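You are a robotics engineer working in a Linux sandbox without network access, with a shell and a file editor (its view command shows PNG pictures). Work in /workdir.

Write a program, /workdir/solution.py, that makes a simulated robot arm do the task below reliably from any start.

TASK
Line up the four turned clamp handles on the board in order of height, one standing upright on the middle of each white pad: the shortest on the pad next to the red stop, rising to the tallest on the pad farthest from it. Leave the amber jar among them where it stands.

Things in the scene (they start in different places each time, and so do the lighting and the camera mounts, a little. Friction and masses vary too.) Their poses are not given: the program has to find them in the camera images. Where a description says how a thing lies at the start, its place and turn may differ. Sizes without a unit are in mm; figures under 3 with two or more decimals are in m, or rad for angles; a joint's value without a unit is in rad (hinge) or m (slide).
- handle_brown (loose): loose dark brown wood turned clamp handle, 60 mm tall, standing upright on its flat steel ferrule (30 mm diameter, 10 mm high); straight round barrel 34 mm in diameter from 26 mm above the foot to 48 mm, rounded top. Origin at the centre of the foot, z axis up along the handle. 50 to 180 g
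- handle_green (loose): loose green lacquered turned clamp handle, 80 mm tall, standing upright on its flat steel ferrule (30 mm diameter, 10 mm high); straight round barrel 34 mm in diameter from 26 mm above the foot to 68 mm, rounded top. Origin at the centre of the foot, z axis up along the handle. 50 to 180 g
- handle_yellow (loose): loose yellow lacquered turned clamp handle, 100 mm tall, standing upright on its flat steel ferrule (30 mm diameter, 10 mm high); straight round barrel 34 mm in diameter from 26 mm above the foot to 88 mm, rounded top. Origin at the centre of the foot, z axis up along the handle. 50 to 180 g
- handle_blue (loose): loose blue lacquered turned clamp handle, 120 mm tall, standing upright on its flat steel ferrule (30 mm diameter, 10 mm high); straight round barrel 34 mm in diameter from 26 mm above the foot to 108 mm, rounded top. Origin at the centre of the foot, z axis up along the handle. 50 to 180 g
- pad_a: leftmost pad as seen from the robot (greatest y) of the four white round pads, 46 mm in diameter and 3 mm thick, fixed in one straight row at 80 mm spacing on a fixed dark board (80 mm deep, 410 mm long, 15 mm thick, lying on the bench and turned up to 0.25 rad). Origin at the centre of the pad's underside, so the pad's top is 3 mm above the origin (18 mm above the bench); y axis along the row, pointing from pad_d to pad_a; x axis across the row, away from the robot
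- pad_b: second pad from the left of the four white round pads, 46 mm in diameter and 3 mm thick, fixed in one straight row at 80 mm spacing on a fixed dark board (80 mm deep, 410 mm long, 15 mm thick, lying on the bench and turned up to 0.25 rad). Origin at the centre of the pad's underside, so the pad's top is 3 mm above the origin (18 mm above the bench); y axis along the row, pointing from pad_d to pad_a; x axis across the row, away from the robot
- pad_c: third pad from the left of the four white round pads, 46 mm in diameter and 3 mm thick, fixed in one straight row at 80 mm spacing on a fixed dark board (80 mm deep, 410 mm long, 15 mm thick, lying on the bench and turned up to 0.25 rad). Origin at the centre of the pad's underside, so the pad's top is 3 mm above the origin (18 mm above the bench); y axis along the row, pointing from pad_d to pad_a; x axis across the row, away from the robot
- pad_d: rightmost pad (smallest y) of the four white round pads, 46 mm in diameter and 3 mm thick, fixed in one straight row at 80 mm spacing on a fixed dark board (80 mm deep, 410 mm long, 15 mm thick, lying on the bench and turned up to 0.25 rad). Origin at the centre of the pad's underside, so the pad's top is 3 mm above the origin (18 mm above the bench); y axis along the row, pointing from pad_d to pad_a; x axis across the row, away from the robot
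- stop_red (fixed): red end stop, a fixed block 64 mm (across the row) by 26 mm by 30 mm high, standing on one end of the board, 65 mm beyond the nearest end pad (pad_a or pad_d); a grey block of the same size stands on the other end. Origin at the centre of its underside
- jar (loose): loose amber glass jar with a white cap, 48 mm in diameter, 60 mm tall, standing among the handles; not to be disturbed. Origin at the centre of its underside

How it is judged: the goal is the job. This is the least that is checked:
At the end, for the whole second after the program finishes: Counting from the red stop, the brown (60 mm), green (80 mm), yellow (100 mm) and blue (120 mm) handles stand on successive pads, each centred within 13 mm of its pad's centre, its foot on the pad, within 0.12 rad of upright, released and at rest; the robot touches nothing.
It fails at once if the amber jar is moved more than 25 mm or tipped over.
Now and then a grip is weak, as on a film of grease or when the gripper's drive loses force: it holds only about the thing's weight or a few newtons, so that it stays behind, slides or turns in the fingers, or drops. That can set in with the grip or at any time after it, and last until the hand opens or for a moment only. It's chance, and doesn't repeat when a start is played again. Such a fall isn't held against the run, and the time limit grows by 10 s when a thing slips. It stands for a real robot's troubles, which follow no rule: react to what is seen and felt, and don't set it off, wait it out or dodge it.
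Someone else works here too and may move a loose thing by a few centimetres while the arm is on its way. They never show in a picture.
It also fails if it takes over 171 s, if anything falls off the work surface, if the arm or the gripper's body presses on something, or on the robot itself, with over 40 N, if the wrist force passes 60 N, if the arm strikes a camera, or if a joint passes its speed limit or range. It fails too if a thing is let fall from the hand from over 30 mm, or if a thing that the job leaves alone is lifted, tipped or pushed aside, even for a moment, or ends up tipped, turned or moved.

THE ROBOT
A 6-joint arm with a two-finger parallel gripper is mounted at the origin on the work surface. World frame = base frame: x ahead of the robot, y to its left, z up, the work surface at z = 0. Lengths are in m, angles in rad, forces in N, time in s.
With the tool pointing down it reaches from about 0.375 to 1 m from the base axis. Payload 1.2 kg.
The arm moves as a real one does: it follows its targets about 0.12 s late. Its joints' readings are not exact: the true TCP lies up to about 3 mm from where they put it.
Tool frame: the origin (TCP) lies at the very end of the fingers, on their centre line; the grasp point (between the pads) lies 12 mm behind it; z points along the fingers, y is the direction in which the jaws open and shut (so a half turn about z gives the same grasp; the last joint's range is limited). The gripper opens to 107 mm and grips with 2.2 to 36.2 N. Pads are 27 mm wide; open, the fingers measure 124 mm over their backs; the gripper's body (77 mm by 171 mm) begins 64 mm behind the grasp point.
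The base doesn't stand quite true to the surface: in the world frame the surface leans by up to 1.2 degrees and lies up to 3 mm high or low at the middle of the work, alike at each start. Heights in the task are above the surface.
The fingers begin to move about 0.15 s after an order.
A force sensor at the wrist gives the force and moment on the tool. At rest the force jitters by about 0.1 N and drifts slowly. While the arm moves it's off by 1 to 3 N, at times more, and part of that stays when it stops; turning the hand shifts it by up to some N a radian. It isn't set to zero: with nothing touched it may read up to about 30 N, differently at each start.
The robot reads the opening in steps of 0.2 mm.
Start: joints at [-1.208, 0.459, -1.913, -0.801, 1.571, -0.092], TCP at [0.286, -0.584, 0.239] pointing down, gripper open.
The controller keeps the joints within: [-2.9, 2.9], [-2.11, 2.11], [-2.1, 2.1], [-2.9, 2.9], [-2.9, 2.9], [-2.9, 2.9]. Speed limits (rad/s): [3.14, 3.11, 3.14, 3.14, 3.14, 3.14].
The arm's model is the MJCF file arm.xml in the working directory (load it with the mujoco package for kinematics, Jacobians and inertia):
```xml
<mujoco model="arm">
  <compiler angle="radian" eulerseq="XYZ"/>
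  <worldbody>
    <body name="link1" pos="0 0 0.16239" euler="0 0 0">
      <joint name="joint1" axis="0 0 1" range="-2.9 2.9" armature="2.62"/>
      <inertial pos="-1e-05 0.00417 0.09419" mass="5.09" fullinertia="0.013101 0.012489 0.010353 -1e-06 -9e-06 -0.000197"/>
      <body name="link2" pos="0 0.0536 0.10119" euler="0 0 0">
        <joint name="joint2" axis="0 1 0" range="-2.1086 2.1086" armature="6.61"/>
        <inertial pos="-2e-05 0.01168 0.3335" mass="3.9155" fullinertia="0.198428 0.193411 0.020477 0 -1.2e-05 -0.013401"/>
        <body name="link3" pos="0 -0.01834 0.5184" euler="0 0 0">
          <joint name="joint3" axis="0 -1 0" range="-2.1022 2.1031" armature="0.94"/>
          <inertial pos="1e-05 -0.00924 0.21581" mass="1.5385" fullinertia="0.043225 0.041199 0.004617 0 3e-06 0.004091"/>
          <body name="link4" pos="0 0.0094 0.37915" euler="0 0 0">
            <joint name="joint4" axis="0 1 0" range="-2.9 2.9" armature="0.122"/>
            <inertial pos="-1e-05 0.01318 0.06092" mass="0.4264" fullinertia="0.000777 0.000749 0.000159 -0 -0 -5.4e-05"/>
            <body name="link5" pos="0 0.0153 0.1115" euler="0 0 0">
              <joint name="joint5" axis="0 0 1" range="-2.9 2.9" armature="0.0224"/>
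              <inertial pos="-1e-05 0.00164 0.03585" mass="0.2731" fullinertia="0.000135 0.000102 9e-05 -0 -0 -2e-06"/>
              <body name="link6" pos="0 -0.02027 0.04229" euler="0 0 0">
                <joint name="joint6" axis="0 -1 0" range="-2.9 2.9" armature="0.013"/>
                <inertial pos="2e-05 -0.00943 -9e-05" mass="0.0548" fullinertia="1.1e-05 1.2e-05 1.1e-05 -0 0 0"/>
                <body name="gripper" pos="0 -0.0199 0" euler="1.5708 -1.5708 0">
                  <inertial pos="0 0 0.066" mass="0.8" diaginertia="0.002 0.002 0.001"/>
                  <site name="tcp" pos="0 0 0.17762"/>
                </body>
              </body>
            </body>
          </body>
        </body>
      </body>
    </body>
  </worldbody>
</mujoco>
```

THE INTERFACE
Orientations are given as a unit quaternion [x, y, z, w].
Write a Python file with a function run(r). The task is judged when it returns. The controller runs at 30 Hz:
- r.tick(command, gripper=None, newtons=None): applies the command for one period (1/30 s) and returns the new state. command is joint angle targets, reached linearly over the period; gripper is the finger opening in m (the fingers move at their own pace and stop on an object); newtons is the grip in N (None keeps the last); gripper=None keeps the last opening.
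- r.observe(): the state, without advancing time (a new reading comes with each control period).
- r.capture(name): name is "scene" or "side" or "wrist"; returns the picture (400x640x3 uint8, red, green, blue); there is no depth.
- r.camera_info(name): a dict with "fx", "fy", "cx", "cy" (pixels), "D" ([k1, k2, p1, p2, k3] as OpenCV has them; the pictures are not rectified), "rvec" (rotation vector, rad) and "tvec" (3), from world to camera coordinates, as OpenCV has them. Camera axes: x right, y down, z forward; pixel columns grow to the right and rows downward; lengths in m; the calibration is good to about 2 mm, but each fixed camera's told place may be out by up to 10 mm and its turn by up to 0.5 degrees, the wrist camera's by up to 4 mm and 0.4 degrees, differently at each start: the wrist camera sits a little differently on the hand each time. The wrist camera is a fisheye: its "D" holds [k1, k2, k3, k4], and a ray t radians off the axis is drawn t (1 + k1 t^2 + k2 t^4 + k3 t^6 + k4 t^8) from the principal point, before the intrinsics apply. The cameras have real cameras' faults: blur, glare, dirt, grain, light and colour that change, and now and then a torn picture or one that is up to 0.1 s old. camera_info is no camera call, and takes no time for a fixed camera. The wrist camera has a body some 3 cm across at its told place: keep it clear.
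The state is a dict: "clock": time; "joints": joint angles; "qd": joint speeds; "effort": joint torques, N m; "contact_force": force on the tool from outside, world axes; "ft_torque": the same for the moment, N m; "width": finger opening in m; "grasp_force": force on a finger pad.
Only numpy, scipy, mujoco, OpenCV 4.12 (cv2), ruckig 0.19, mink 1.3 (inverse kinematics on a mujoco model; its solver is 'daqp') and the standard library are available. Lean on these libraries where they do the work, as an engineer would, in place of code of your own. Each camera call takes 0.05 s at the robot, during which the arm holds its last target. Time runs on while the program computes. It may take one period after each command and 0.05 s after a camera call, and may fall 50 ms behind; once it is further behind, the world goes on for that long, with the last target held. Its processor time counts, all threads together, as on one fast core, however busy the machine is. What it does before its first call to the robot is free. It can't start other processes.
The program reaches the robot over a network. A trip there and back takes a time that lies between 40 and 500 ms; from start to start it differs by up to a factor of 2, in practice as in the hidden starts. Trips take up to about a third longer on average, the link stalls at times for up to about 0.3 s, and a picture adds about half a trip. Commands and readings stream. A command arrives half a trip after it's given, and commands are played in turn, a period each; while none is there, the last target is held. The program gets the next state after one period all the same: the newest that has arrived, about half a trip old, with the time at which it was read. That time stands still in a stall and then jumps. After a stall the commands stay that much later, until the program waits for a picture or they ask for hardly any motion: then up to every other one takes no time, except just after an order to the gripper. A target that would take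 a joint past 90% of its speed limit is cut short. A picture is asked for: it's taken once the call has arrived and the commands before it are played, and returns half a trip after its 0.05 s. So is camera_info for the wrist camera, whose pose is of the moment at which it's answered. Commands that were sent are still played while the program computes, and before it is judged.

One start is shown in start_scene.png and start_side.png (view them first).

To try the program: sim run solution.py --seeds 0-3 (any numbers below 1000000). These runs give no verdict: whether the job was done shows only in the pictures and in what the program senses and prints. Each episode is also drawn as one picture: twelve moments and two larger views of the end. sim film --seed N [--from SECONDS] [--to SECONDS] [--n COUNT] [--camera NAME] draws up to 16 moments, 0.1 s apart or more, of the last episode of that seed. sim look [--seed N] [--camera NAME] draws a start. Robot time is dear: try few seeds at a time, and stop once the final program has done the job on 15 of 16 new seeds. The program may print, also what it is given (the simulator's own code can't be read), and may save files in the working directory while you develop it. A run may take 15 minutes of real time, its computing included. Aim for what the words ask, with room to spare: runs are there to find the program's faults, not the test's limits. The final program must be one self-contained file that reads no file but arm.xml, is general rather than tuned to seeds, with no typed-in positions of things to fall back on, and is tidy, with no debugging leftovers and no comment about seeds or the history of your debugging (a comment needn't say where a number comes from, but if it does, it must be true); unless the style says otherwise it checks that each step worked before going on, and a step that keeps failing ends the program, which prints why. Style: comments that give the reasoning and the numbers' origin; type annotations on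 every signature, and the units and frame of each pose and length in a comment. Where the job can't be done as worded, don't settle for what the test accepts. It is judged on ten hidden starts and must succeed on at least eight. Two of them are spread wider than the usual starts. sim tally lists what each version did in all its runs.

View /workdir/start_scene.png

View /workdir/start_side.png

```bash
cd /workdir; ls -la; sim --help; sim run --help; sim look --help; sim film --help; nproc; python -V; pip list 2>/dev/null
```

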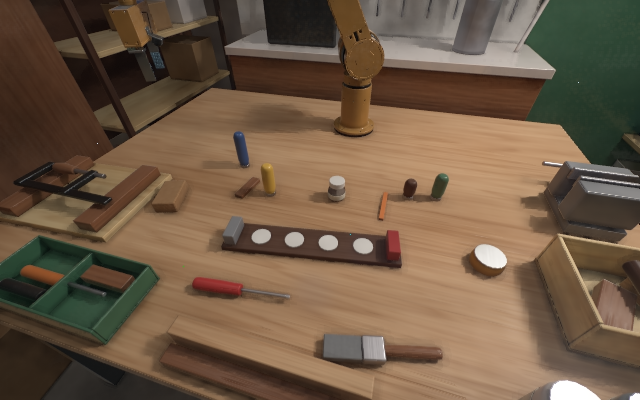

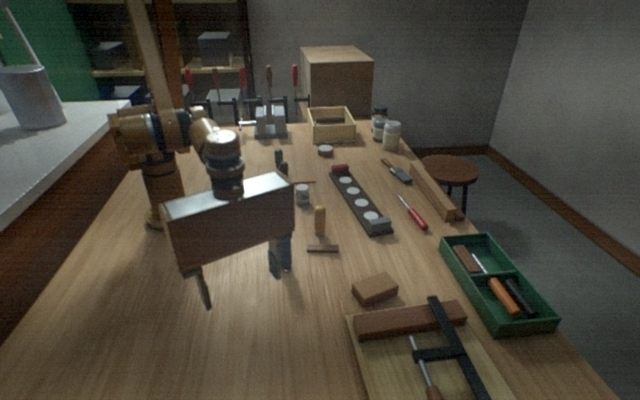

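```text
total 628
drwxr-xr-x  3 agent agent   4096 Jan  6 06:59 .
drwxr-xr-x 23 root  root    4096 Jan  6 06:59 ..
-rw-r--r--  1 agent agent   2074 Jan  1  1970 arm.xml
drwxr-xr-x  2 agent agent   4096 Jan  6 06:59 pics
-rw-r--r--  1 agent agent 277169 Jan  1  1970 start_scene.png
-rw-r--r--  1 agent agent 346859 Jan  1  1970 start_side.png
usage: sim [-h] {run,look,film,tally} ...

positional arguments:
  {run,look,film,tally}

options:
  -h, --help            show this help message and exit
usage: sim run [-h] [--seeds SEEDS] [--film] program

positional arguments:
  program

options:
  -h, --help     show this help message and exit
  --seeds SEEDS
  --film
usage: sim look [-h] [--seed SEED] [--camera CAMERA]

options:
  -h, --help       show this help message and exit
  --seed SEED
  --camera CAMERA
usage: sim film [-h] [--seed SEED] [--from START] [--to STOP] [--n N]
                [--camera CAMERA]

options:
  -h, --help       show this help message and exit
  --seed SEED
  --from START
  --to STOP
  --n N
  --camera CAMERA
4
Python 3.13.15
```

```bash
cd /workdir; for s in 1 2 3 4 5 6 7 8; do sim look --seed $s --camera scene; done; sim look --seed 1 --camera wrist; sim look --seed 1; ls pics; python -c "import cv2, mujoco, scipy, ruckig, mink; print(cv2.__version__, mujoco.__version__, scipy.__version__)"; python -c "import matplotlib"
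```

```text
picture: /workdir/pics/look_1.png
picture: /workdir/pics/look_2.png
picture: /workdir/pics/look_3.png
picture: /workdir/pics/look_4.png
picture: /workdir/pics/look_5.png
picture: /workdir/pics/look_6.png
picture: /workdir/pics/look_7.png
picture: /workdir/pics/look_8.png
picture: /workdir/pics/look_9.png
picture: /workdir/pics/look_10.png
look_1.png
look_10.png
look_2.png
look_3.png
look_4.png
look_5.png
look_6.png
look_7.png
look_8.png
look_9.png
4.12.0 3.10.0 1.16.1
Traceback (most recent call last):
  File "<string>", line 1, in <module>
    import matplotlib
ModuleNotFoundError: No module named 'matplotlib'
```

```bash
cd /workdir; python -c "
import cv2, numpy as np
im=[cv2.imread(f'pics/look_{i}.png') for i in range(1,11)]
print([i.shape for i in im])
cv2.imwrite('pics/m.png', np.vstack([np.hstack(im[0:2]),np.hstack(im[2:4]),np.hstack(im[4:6]),np.hstack(im[6:8])]))
"
```

View /workdir/pics/m.png

View /workdir/pics/look_9.png

```text
[(400, 640, 3), (400, 640, 3), (400, 640, 3), (400, 640, 3), (400, 640, 3), (400, 640, 3), (400, 640, 3), (400, 640, 3), (400, 640, 3), (400, 640, 3)]
```

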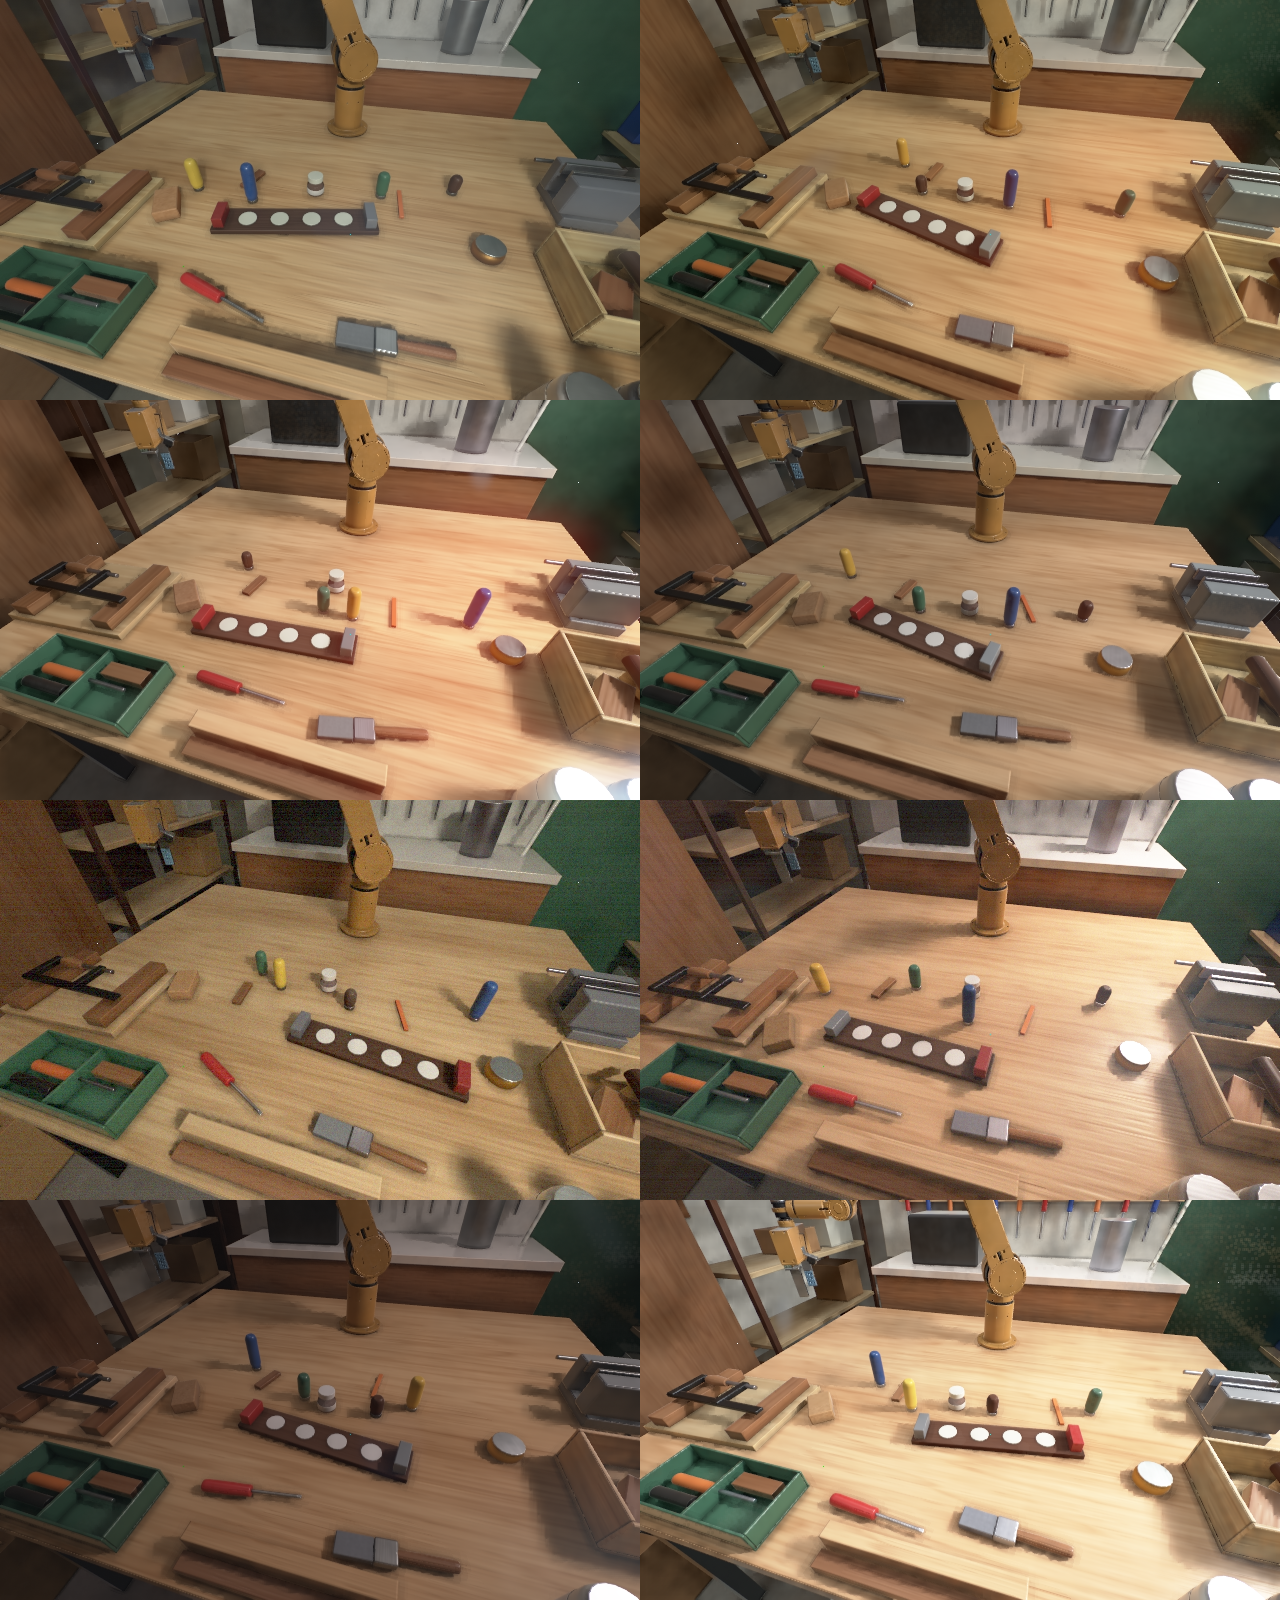

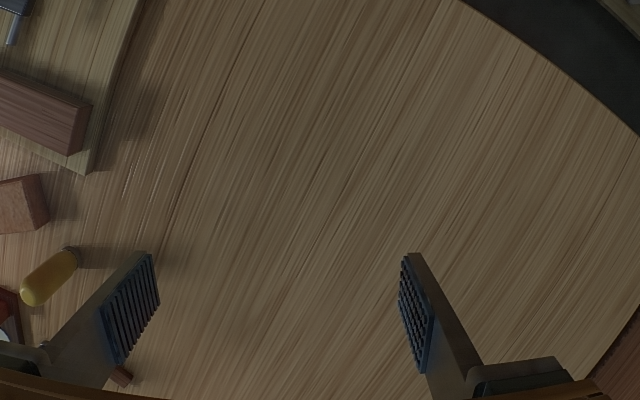

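```bash
mkdir -p /workdir/dev /workdir/data; cd /workdir; cat > dev/probe.py <<'E'
import numpy as np, mujoco, cv2, pickle, time, os
from scipy.spatial.transform import Rotation as Rot
m=mujoco.MjModel.from_xml_path('arm.xml'); d=mujoco.MjData(m)
def fk(q):
    d.qpos[:]=q; mujoco.mj_kinematics(m,d); mujoco.mj_comPos(m,d)
    return d.site_xpos[0].copy(), d.site_xmat[0].reshape(3,3).copy()
def ik(p,R,q):
    q=np.array(q,float)
    for _ in range(100):
        pp,RR=fk(q); e=np.r_[p-pp,Rot.from_matrix(R@RR.T).as_rotvec()]
        if np.abs(e).max()<1e-6: break
        J=np.zeros((6,6)); mujoco.mj_jacSite(m,d,J[:3],J[3:],0)
        dq=np.linalg.solve(J.T@J+1e-5*np.eye(6),J.T@e); q+=dq*min(1,.2/np.abs(dq).max())
    return q
def run(r):
    np.set_printoptions(precision=4,suppress=True)
    s=r.observe(); print(s); q=np.array(s['joints']); p,R=fk(q); print(p,R)
    out=[]
    def snap(n):
        t0=r.observe()['clock']
        im=r.capture(n); t1=r.observe()['clock']; ci=r.camera_info(n); s=r.observe()
        out.append((n,im,ci,s)); print(n,t0,t1,s['clock'])
        if n=='wrist':
            p,R=fk(s['joints']); Rc=Rot.from_rotvec(ci['rvec']).as_matrix(); c=-Rc.T@np.array(ci['tvec'])
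            print('cam in tool',R.T@(c-p),Rot.from_matrix(R.T@Rc.T).as_rotvec(), s['contact_force'])
        return ci
    for n in ['scene','side','wrist']:
        ci=snap(n); Rc=Rot.from_rotvec(ci['rvec']).as_matrix(); print(ci,-Rc.T@np.array(ci['tvec']))
    p,R=fk(q); Rc=Rot.from_rotvec(ci['rvec']).as_matrix(); print(R.T@Rc.T)
    def go(p,yaw,T):
        nonlocal q
        R=Rot.from_euler('z',yaw).as_matrix()@np.diag([1,-1,-1.])
        q1=ik(np.array(p),R,q); print(q1)
        T=max(T,np.abs(q1-q).max()/1.0)
        for u in np.linspace(0,1,int(T*30)):
            r.tick(q+(q1-q)*(3*u*u-2*u**3))
        q=q1
        for _ in range(15): r.tick(q)
    y0=np.arctan2(R[1,0],R[0,0]); print('yaw0',y0)
    yaw=0 if abs(y0)<np.pi/2 else np.pi
    for p in [(.5,-.25,.28),(.5,0,.28),(.5,.25,.28),(.65,0,.25)]:
        go(p,yaw,1.5); snap('wrist')
    snap('scene'); snap('side')
    pickle.dump(out,open(f'data/probe_{len(os.listdir("data"))}.pkl','wb'))
E
sim run dev/probe.py --seeds 3; ls data
```

```text
seed 3: ran (12.92 s)
  peaks (forces smoothed over 0.04 s; joint_speed as a share of its limit): {'wrist_N': 1.24, 'joint_speed': 0.21}; upsets: ['handle_brown was moved 25 mm at 2.0 s']
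  printed:
    {'clock': 0.0, 'joints': array([-1.2084,  0.4591, -1.9133, -0.8   ,  1.5708, -0.0924]), 'qd': array([-0.0003,  0.0003,  0.0001, -0.001 , -0.0005, -0.0004]), 'effort': array([ -0.1599, -20.8198,   8.1983,  -1.9497,  -0.0071,  -0.0013]), 'contact_force': array([3.988 , 0.0613, 0.5234]), 'ft_torque': array([-0.0116, -0.0508,  0.0383]), 'grasp_force': 0.0, 'width': 0.10666400000000001}
    [ 0.2854 -0.5836  0.2378] [[ 0.4393 -0.8983 -0.0005]
     [-0.8983 -0.4393  0.0015]
     [-0.0016 -0.0002 -1.    ]]
    scene 0.0 0.2083 0.2083
    {'fx': 276.8148148148148, 'fy': 276.8148148148148, 'cx': 319.5, 'cy': 199.5, 'D': array([ 0.001 , -0.0002,  0.    ,  0.    ,  0.    ]), 'rvec': array([ 1.5154,  1.9939, -0.8838]), 'tvec': array([ 0.155 , -0.3044,  1.1168])} [1.0315 0.1332 0.5312]
    side 0.2083 0.5083 0.5083
    {'fx': 352.73333333333335, 'fy': 352.73333333333335, 'cx': 319.5, 'cy': 199.5, 'D': array([-0.05,  0.06,  0.  ,  0.  ,  0.  ]), 'rvec': array([ 2.1257, -0.1608,  0.1141]), 'tvec': array([-0.4909,  0.0626,  1.0868])} [ 0.3309 -0.9536  0.6381]
    wrist 0.5083 0.7833 0.9583
    cam in tool [ 0.0847  0.0176 -0.1575] [-0.2403 -0.2415  1.5584] [3.9891 0.0367 0.522 ]
    {'fx': 419.3, 'fy': 419.0, 'cx': 319.5, 'cy': 199.5, 'D': array([-0.012,  0.   ,  0.   ,  0.   ]), 'rvec': array([-0.6834,  2.9606,  0.4606]), 'tvec': array([-0.0165,  0.58  ,  0.5996])} [ 0.3069 -0.6677  0.3952]
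    [[-0.0012 -0.9533 -0.3021]
     [ 1.     -0.001  -0.0009]
     [ 0.0005 -0.3021  0.9533]]
    yaw0 -1.115988013346231
    [-0.5711  0.2589 -2.0929 -0.781   1.5708 -0.5711]
    wrist 2.9583 3.2583 3.4333
    cam in tool [ 0.0847  0.0176 -0.1575] [-0.2403 -0.2415  1.5584] [ 3.8795 -0.4401  0.3135]
    [-0.1202  0.1629 -2.2284 -0.8204  1.5708 -0.1202]
    wrist 5.4167 5.75 5.9167
    cam in tool [ 0.0847  0.0176 -0.1575] [-0.2403 -0.2415  1.5584] [ 3.9049 -0.0306 -0.042 ]
    [ 0.3562  0.2589 -2.0929 -0.781   1.5708  0.3562]
    wrist 7.9167 8.2417 8.4
    cam in tool [ 0.0847  0.0176 -0.1575] [-0.2404 -0.2415  1.5584] [ 3.8618 -0.3403 -0.0189]
    [-0.0924  0.4419 -1.9006 -0.7717  1.5708 -0.0924]
    wrist 10.4 10.7083 10.8917
    cam in tool [ 0.0847  0.0177 -0.1575] [-0.2403 -0.2415  1.5584] [ 3.6526 -0.1876 -0.0604]
    scene 10.8917 11.25 11.25
    side 11.25 11.5417 11.5417
seed 3 drawn, picture: /workdir/pics/film_1_3.png
1 run
probe_0.pkl
```

```bash
cd /workdir; cat > dev/v1.py <<'E'
import pickle, cv2, numpy as np
from scipy.spatial.transform import Rotation as Rot
o=pickle.load(open('data/probe_0.pkl','rb'))
im=[x[1][...,::-1] for x in o]
cv2.imwrite('pics/m.png', np.vstack([np.hstack(im[3:5]),np.hstack(im[5:7]),np.hstack(im[7:9])]))
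ci=o[0][2]; R=Rot.from_rotvec(ci['rvec']).as_matrix(); c=-R.T@ci['tvec']
for n,u,v,z in [('brown',248,168,0),('green',324,212,0),('yel',355,218,0),('blue',470,227,0),('jar',337,190,0),('padd',229,224,.018),('pada',320,240,.018),('base',358,128,0)]:
    d=R.T@np.array([(u-319.5)/276.8,(v-199.5)/276.8,1]); print(n,c+d*(z-c[2])/d[2])
E
python dev/v1.py
```

View /workdir/pics/m.png

View /workdir/pics/film_1_3.png

```text
brown [ 0.38974289 -0.29300861  0.        ]
green [ 0.51953709 -0.00217093  0.        ]
yel [0.51952586 0.08268626 0.        ]
blue [0.47344    0.37079673 0.        ]
jar [0.42103765 0.01108006 0.        ]
padd [ 0.64085093 -0.2166074   0.018     ]
pada [0.62965109 0.01751602 0.018     ]
base [ 3.24327046e-02  6.02178891e-03 -1.11022302e-16]
```

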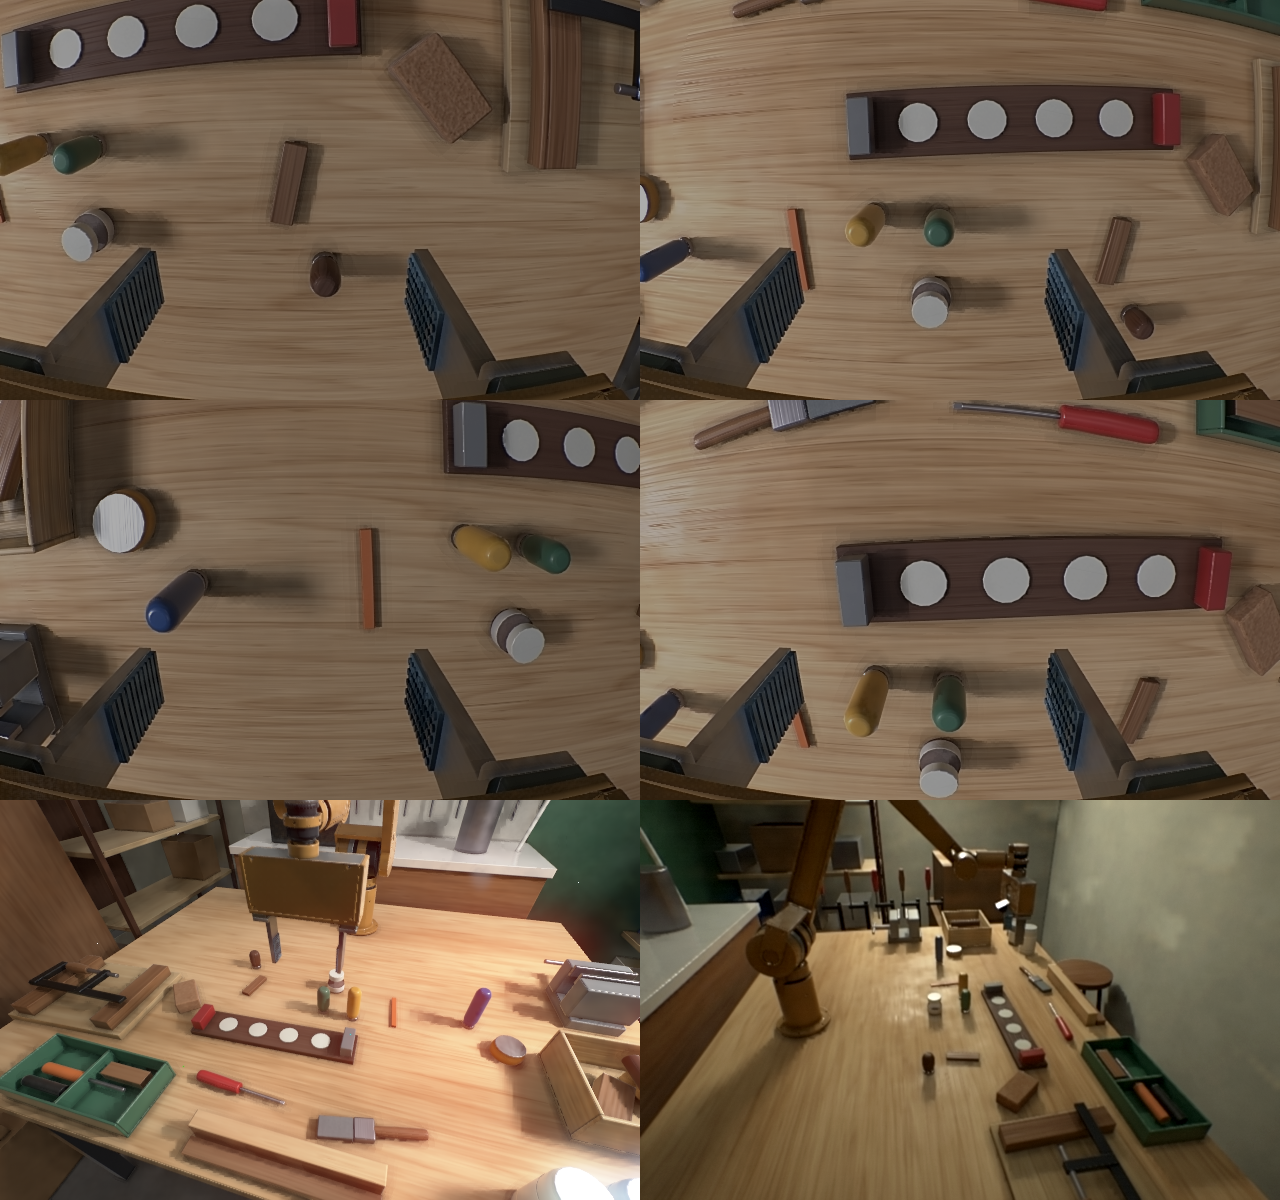

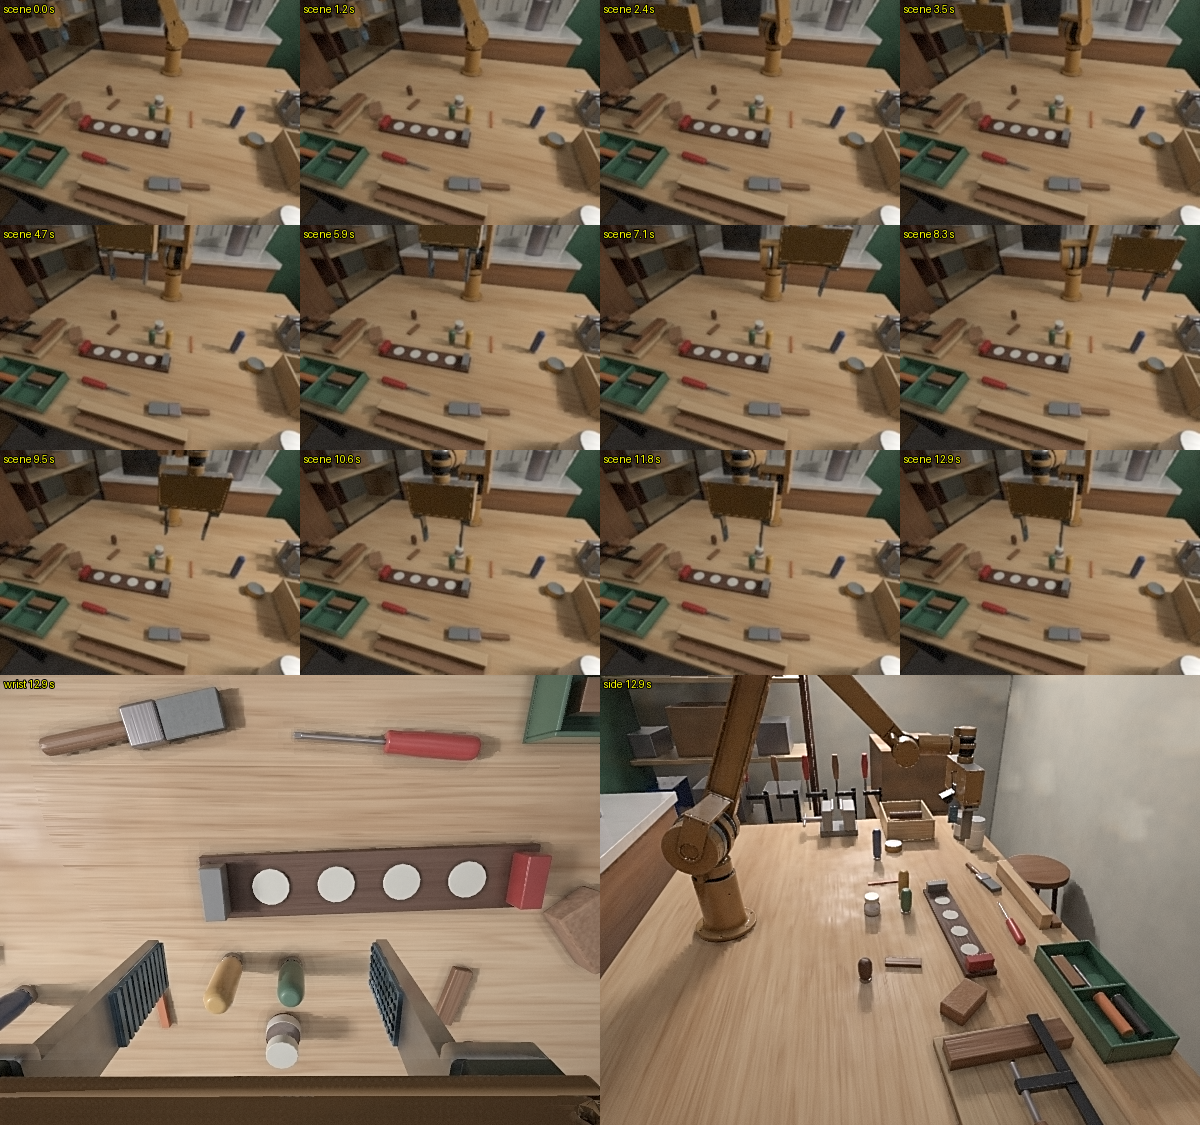

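```bash
cd /workdir; cat > dev/kin.py <<'E'
exec(open('dev/probe.py').read().split('def run')[0])
np.set_printoptions(precision=2,suppress=True)
def tool(yaw,tilt): return Rot.from_euler('ZY',[yaw,np.pi-tilt]).as_matrix()
if __name__=='__main__':
  print(tool(0,.3))
  for th in [0,10,20,30,45]:
    for z in [.03,.1,.18,.28]:
        row=[]
        for r in [.38,.42,.5,.6,.66,.72,.78]:
            q=ik(np.array([r,0,z]),tool(0,np.radians(th)),[0,.8,-1.6,2.1,-1.57,0]); ok=np.linalg.norm(fk(q)[0]-[r,0,z])<1e-4
            row.append(f'{q[2]:5.2f}/{q[3]:4.2f}' if ok else '    --    ')
        print(th,z,*row)
E
python dev/kin.py
cat > dev/probe2.py <<'E'
import numpy as np, mujoco, cv2, pickle, time, os
from scipy.spatial.transform import Rotation as Rot
m=mujoco.MjModel.from_xml_path('arm.xml'); d=mujoco.MjData(m)
def fk(q):
    d.qpos[:]=q; mujoco.mj_kinematics(m,d); mujoco.mj_comPos(m,d)
    return d.site_xpos[0].copy(), d.site_xmat[0].reshape(3,3).copy()
def ik(p,R,q):
    q=np.array(q,float)
    for _ in range(100):
        pp,RR=fk(q); e=np.r_[p-pp,Rot.from_matrix(R@RR.T).as_rotvec()]
        if np.abs(e).max()<1e-6: break
        J=np.zeros((6,6)); mujoco.mj_jacSite(m,d,J[:3],J[3:],0)
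        dq=np.linalg.solve(J.T@J+1e-5*np.eye(6),J.T@e); q+=dq*min(1,.2/np.abs(dq).max())
    return q
def tool(yaw,tilt): return Rot.from_euler('ZY',[yaw,np.pi-tilt]).as_matrix()
def run(r):
    np.set_printoptions(precision=4,suppress=True)
    s=r.observe(); q=np.array(s['joints'])
    out=[]
    def snap(n):
        t0=r.observe()['clock']
        im=r.capture(n); t1=r.observe()['clock']; ci=r.camera_info(n); s=r.observe()
        out.append((n,im,ci,s))
        if n=='wrist':
            p,R=fk(s['joints']); Rc=Rot.from_rotvec(ci['rvec']).as_matrix(); c=-Rc.T@np.array(ci['tvec'])
            print(t1-t0,s['clock']-t1,'cam in tool',R.T@(c-p),Rot.from_matrix(R.T@Rc.T).as_rotvec(), s['contact_force'],s['joints']-q)
    for n in ['scene','side']: snap(n)
    def go(p,yaw,tilt,T,g=None):
        nonlocal q
        q1=ik(np.array(p),tool(yaw,tilt),[yaw,.8,-1.6,2.1,-1.57,0])
        T=max(T,np.abs(q1-q).max()/1.2)
        for u in np.linspace(0,1,int(T*30)):
            r.tick(q+(q1-q)*(3*u*u-2*u**3),g)
        q=q1
        for _ in range(10): r.tick(q)
    for a in [-.55,0,.55]:
        go((.42*np.cos(a),.42*np.sin(a),.28),a,.22,1.2); snap('wrist')
        if a==0: snap('side')
    go((.56,0,.2),0,.3,1.3,0.034); snap('wrist'); snap('side'); snap('scene'); print(q)
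    pickle.dump(out,open(f'data/probeb_{time.time_ns()}.pkl','wb'))
E
sim run dev/probe2.py --seeds 2; ls data
```

```text
[[-0.96  0.    0.3 ]
 [ 0.    1.    0.  ]
 [-0.3   0.   -0.96]]
0 0.03 -1.91/1.94 -1.80/2.02 -1.54/2.20 -1.18/2.43 -0.90/2.60 -0.49/2.84     --    
0 0.1 -1.91/2.08 -1.79/2.15 -1.54/2.31 -1.17/2.53 -0.89/2.69 -0.47/2.93     --    
0 0.18 -1.87/2.25 -1.75/2.31 -1.50/2.45 -1.13/2.66 -0.84/2.82 -0.38/3.07     --    
0 0.28 -1.77/2.49 -1.66/2.54 -1.40/2.65 -1.02/2.85 -0.70/3.02     --         --    
10 0.03 -2.03/1.73 -1.91/1.81 -1.67/1.97 -1.33/2.19 -1.09/2.34 -0.78/2.52 -0.24/2.84
10 0.1 -2.01/1.88 -1.90/1.95 -1.66/2.10 -1.32/2.30 -1.07/2.44 -0.76/2.62 -0.16/2.96
10 0.18 -1.96/2.07 -1.85/2.13 -1.61/2.26 -1.27/2.44 -1.02/2.57 -0.69/2.75     --    
10 0.28 -1.85/2.33 -1.74/2.37 -1.51/2.47 -1.16/2.64 -0.89/2.77 -0.50/2.98     --    
20 0.03 -2.15/1.50 -2.04/1.58 -1.81/1.74 -1.49/1.94 -1.27/2.08 -1.01/2.23 -0.68/2.43
20 0.1 -2.12/1.67 -2.01/1.74 -1.78/1.88 -1.47/2.06 -1.25/2.19 -0.99/2.33 -0.64/2.53
20 0.18 -2.06/1.89 -1.95/1.94 -1.73/2.05 -1.41/2.21 -1.19/2.33 -0.92/2.47 -0.55/2.68
20 0.28 -1.94/2.16 -1.84/2.19 -1.62/2.28 -1.30/2.42 -1.06/2.53 -0.77/2.68 -0.25/2.96
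30 0.03 -2.27/1.25 -2.16/1.33 -1.94/1.49 -1.64/1.69 -1.44/1.81 -1.21/1.95 -0.94/2.11
30 0.1 -2.24/1.45 -2.13/1.51 -1.91/1.64 -1.61/1.82 -1.41/1.93 -1.19/2.06 -0.91/2.21
30 0.18 -2.17/1.68 -2.07/1.73 -1.85/1.83 -1.56/1.98 -1.35/2.08 -1.12/2.20 -0.84/2.36
30 0.28 -2.03/1.98 -1.94/2.00 -1.73/2.07 -1.44/2.19 -1.23/2.29 -0.99/2.41 -0.66/2.57
45 0.03 -2.45/0.82 -2.35/0.92 -2.13/1.09 -1.85/1.29 -1.67/1.40 -1.47/1.53 -1.25/1.66
45 0.1 -2.42/1.06 -2.32/1.13 -2.10/1.26 -1.83/1.43 -1.64/1.53 -1.45/1.65 -1.22/1.77
45 0.18 -2.34/1.35 -2.24/1.39 -2.04/1.47 -1.77/1.60 -1.59/1.69 -1.39/1.80 -1.16/1.91
45 0.28 -2.19/1.69 -2.10/1.70 -1.91/1.74 -1.65/1.84 -1.47/1.91 -1.27/2.00 -1.03/2.12
seed 2: ran (12.45 s)
  peaks (forces smoothed over 0.04 s; joint_speed as a share of its limit): {'wrist_N': 1.16, 'joint_speed': 0.58}
  printed:
    0.3250000000000002 0.17499999999999982 cam in tool [ 0.0847  0.0176 -0.1575] [-0.2404 -0.2415  1.5584] [ -0.5451  -3.2382 -11.7414] [-0.0001  0.0001 -0.     -0.0001  0.      0.    ]
    0.3083999999999998 0.18330000000000002 cam in tool [ 0.0847  0.0176 -0.1575] [-0.2403 -0.2415  1.5584] [ -0.6997  -3.2564 -12.1304] [-0.0005 -0.0001  0.0001  0.     -0.0001 -0.    ]
    0.34170000000000034 0.16669999999999874 cam in tool [ 0.0847  0.0177 -0.1575] [-0.2404 -0.2415  1.5584] [ -0.5119  -3.3286 -12.1337] [-0.0004 -0.0001  0.0001  0.      0.0002 -0.0001]
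    0.3332999999999995 0.15840000000000032 cam in tool [ 0.0847  0.0176 -0.1575] [-0.2403 -0.2415  1.5585] [ -0.6166  -3.2471 -12.3263] [ 0.0006 -0.0003 -0.0001  0.     -0.     -0.    ]
    [-0.1213  0.6795 -1.4898  2.2451 -1.6066 -0.1159]
seed 2 drawn, picture: /workdir/pics/film_2_2.png
1 run
probe_0.pkl
probeb_1799219076201342471.pkl
```

```bash
cd /workdir; cat > dev/v2.py <<'E'
import pickle, cv2, numpy as np, sys
o=pickle.load(open(sys.argv[1],'rb'))
im=[x[1][...,::-1] for x in o][2:]
if len(im)%2: im.append(im[-1]*0)
cv2.imwrite('pics/m.png', np.vstack([np.hstack(im[i:i+2]) for i in range(0,len(im),2)]))
E
python dev/v2.py data/probeb_*.pkl
```

View /workdir/pics/m.png

View /workdir/pics/film_2_2.png

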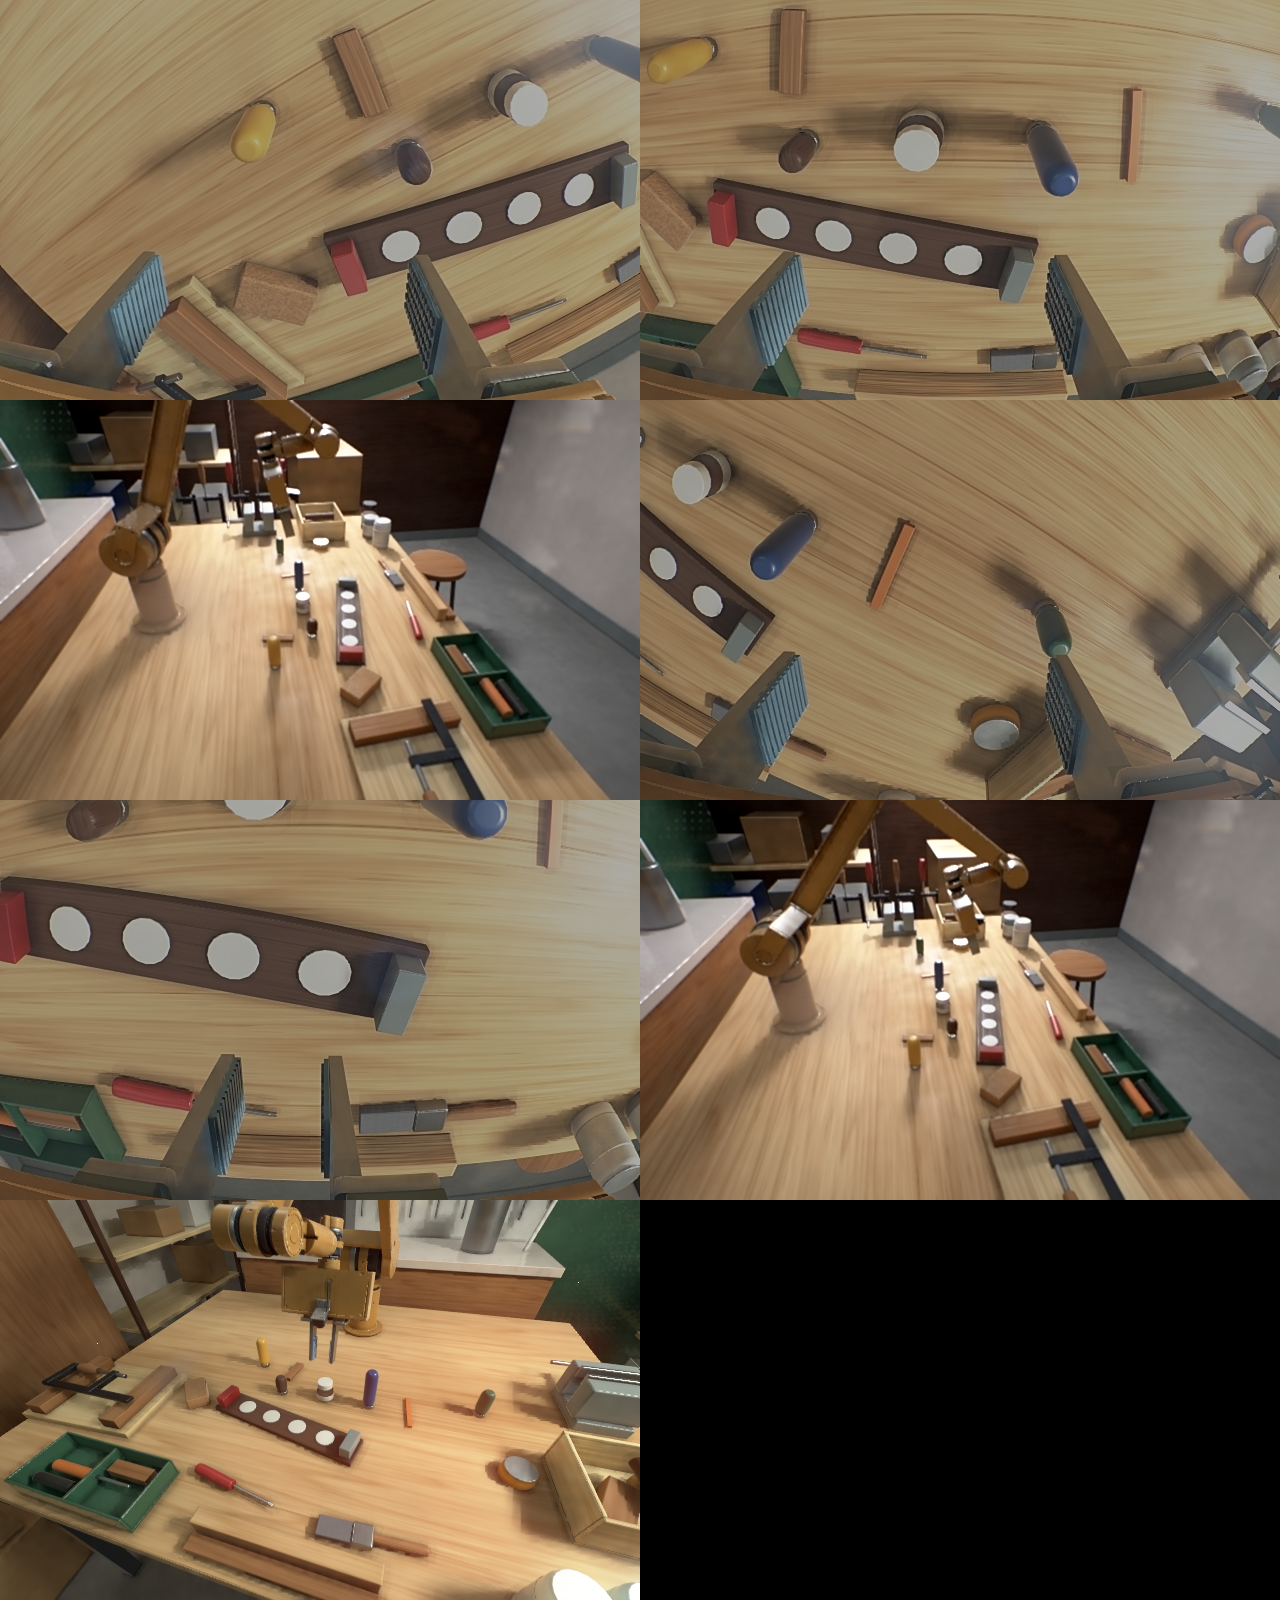

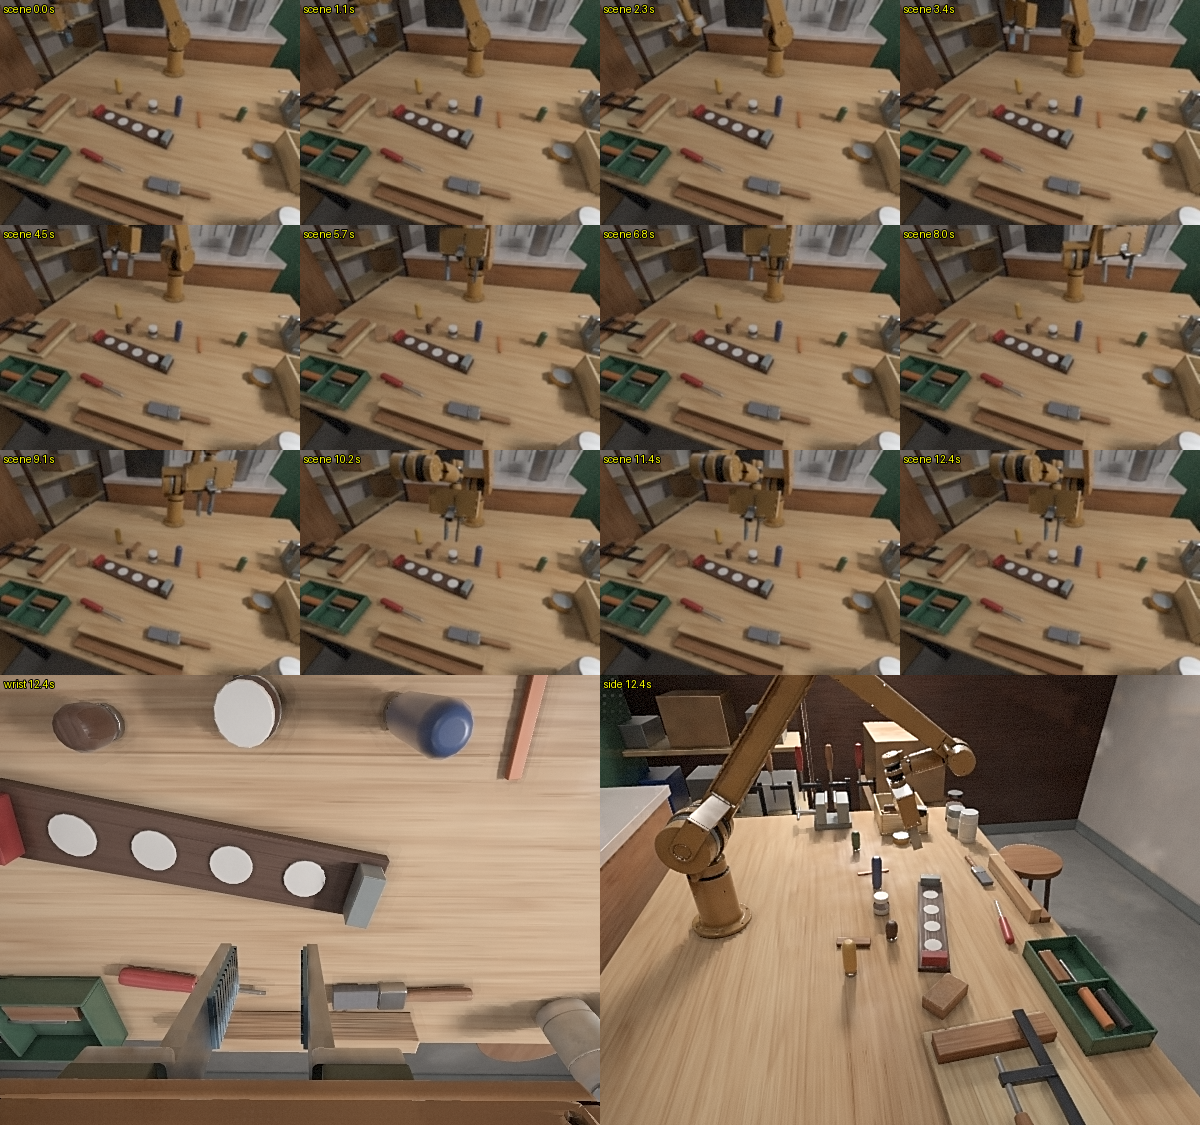

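```bash
cd /workdir; cat > dev/v3.py <<'E'
import pickle, cv2, numpy as np, sys, glob
o=pickle.load(open(glob.glob('data/probeb*')[0],'rb')); p=pickle.load(open('data/probe_0.pkl','rb'))
z=lambda im,x,y,w,h,s: cv2.resize(im[y:y+h,x:x+w,::-1],None,fx=s,fy=s,interpolation=cv2.INTER_CUBIC)
g=lambda im: (255*(im/255.)**.7).astype(np.uint8)
a=g(z(o[3][1],0,240,640,160,2)); b=g(z(o[6][1],0,240,640,160,2))
c=np.hstack([g(z(p[7][1],230,30,160,120,4)),g(z(o[8][1],250,50,160,120,4))])
d=np.hstack([g(z(o[5][1],20,40,160,150,4)),g(z(p[5][1],440,100,160,150,4))])
cv2.imwrite('pics/m.png',np.vstack([a,b,c,d]))
E
python dev/v3.py
```

View /workdir/pics/m.png

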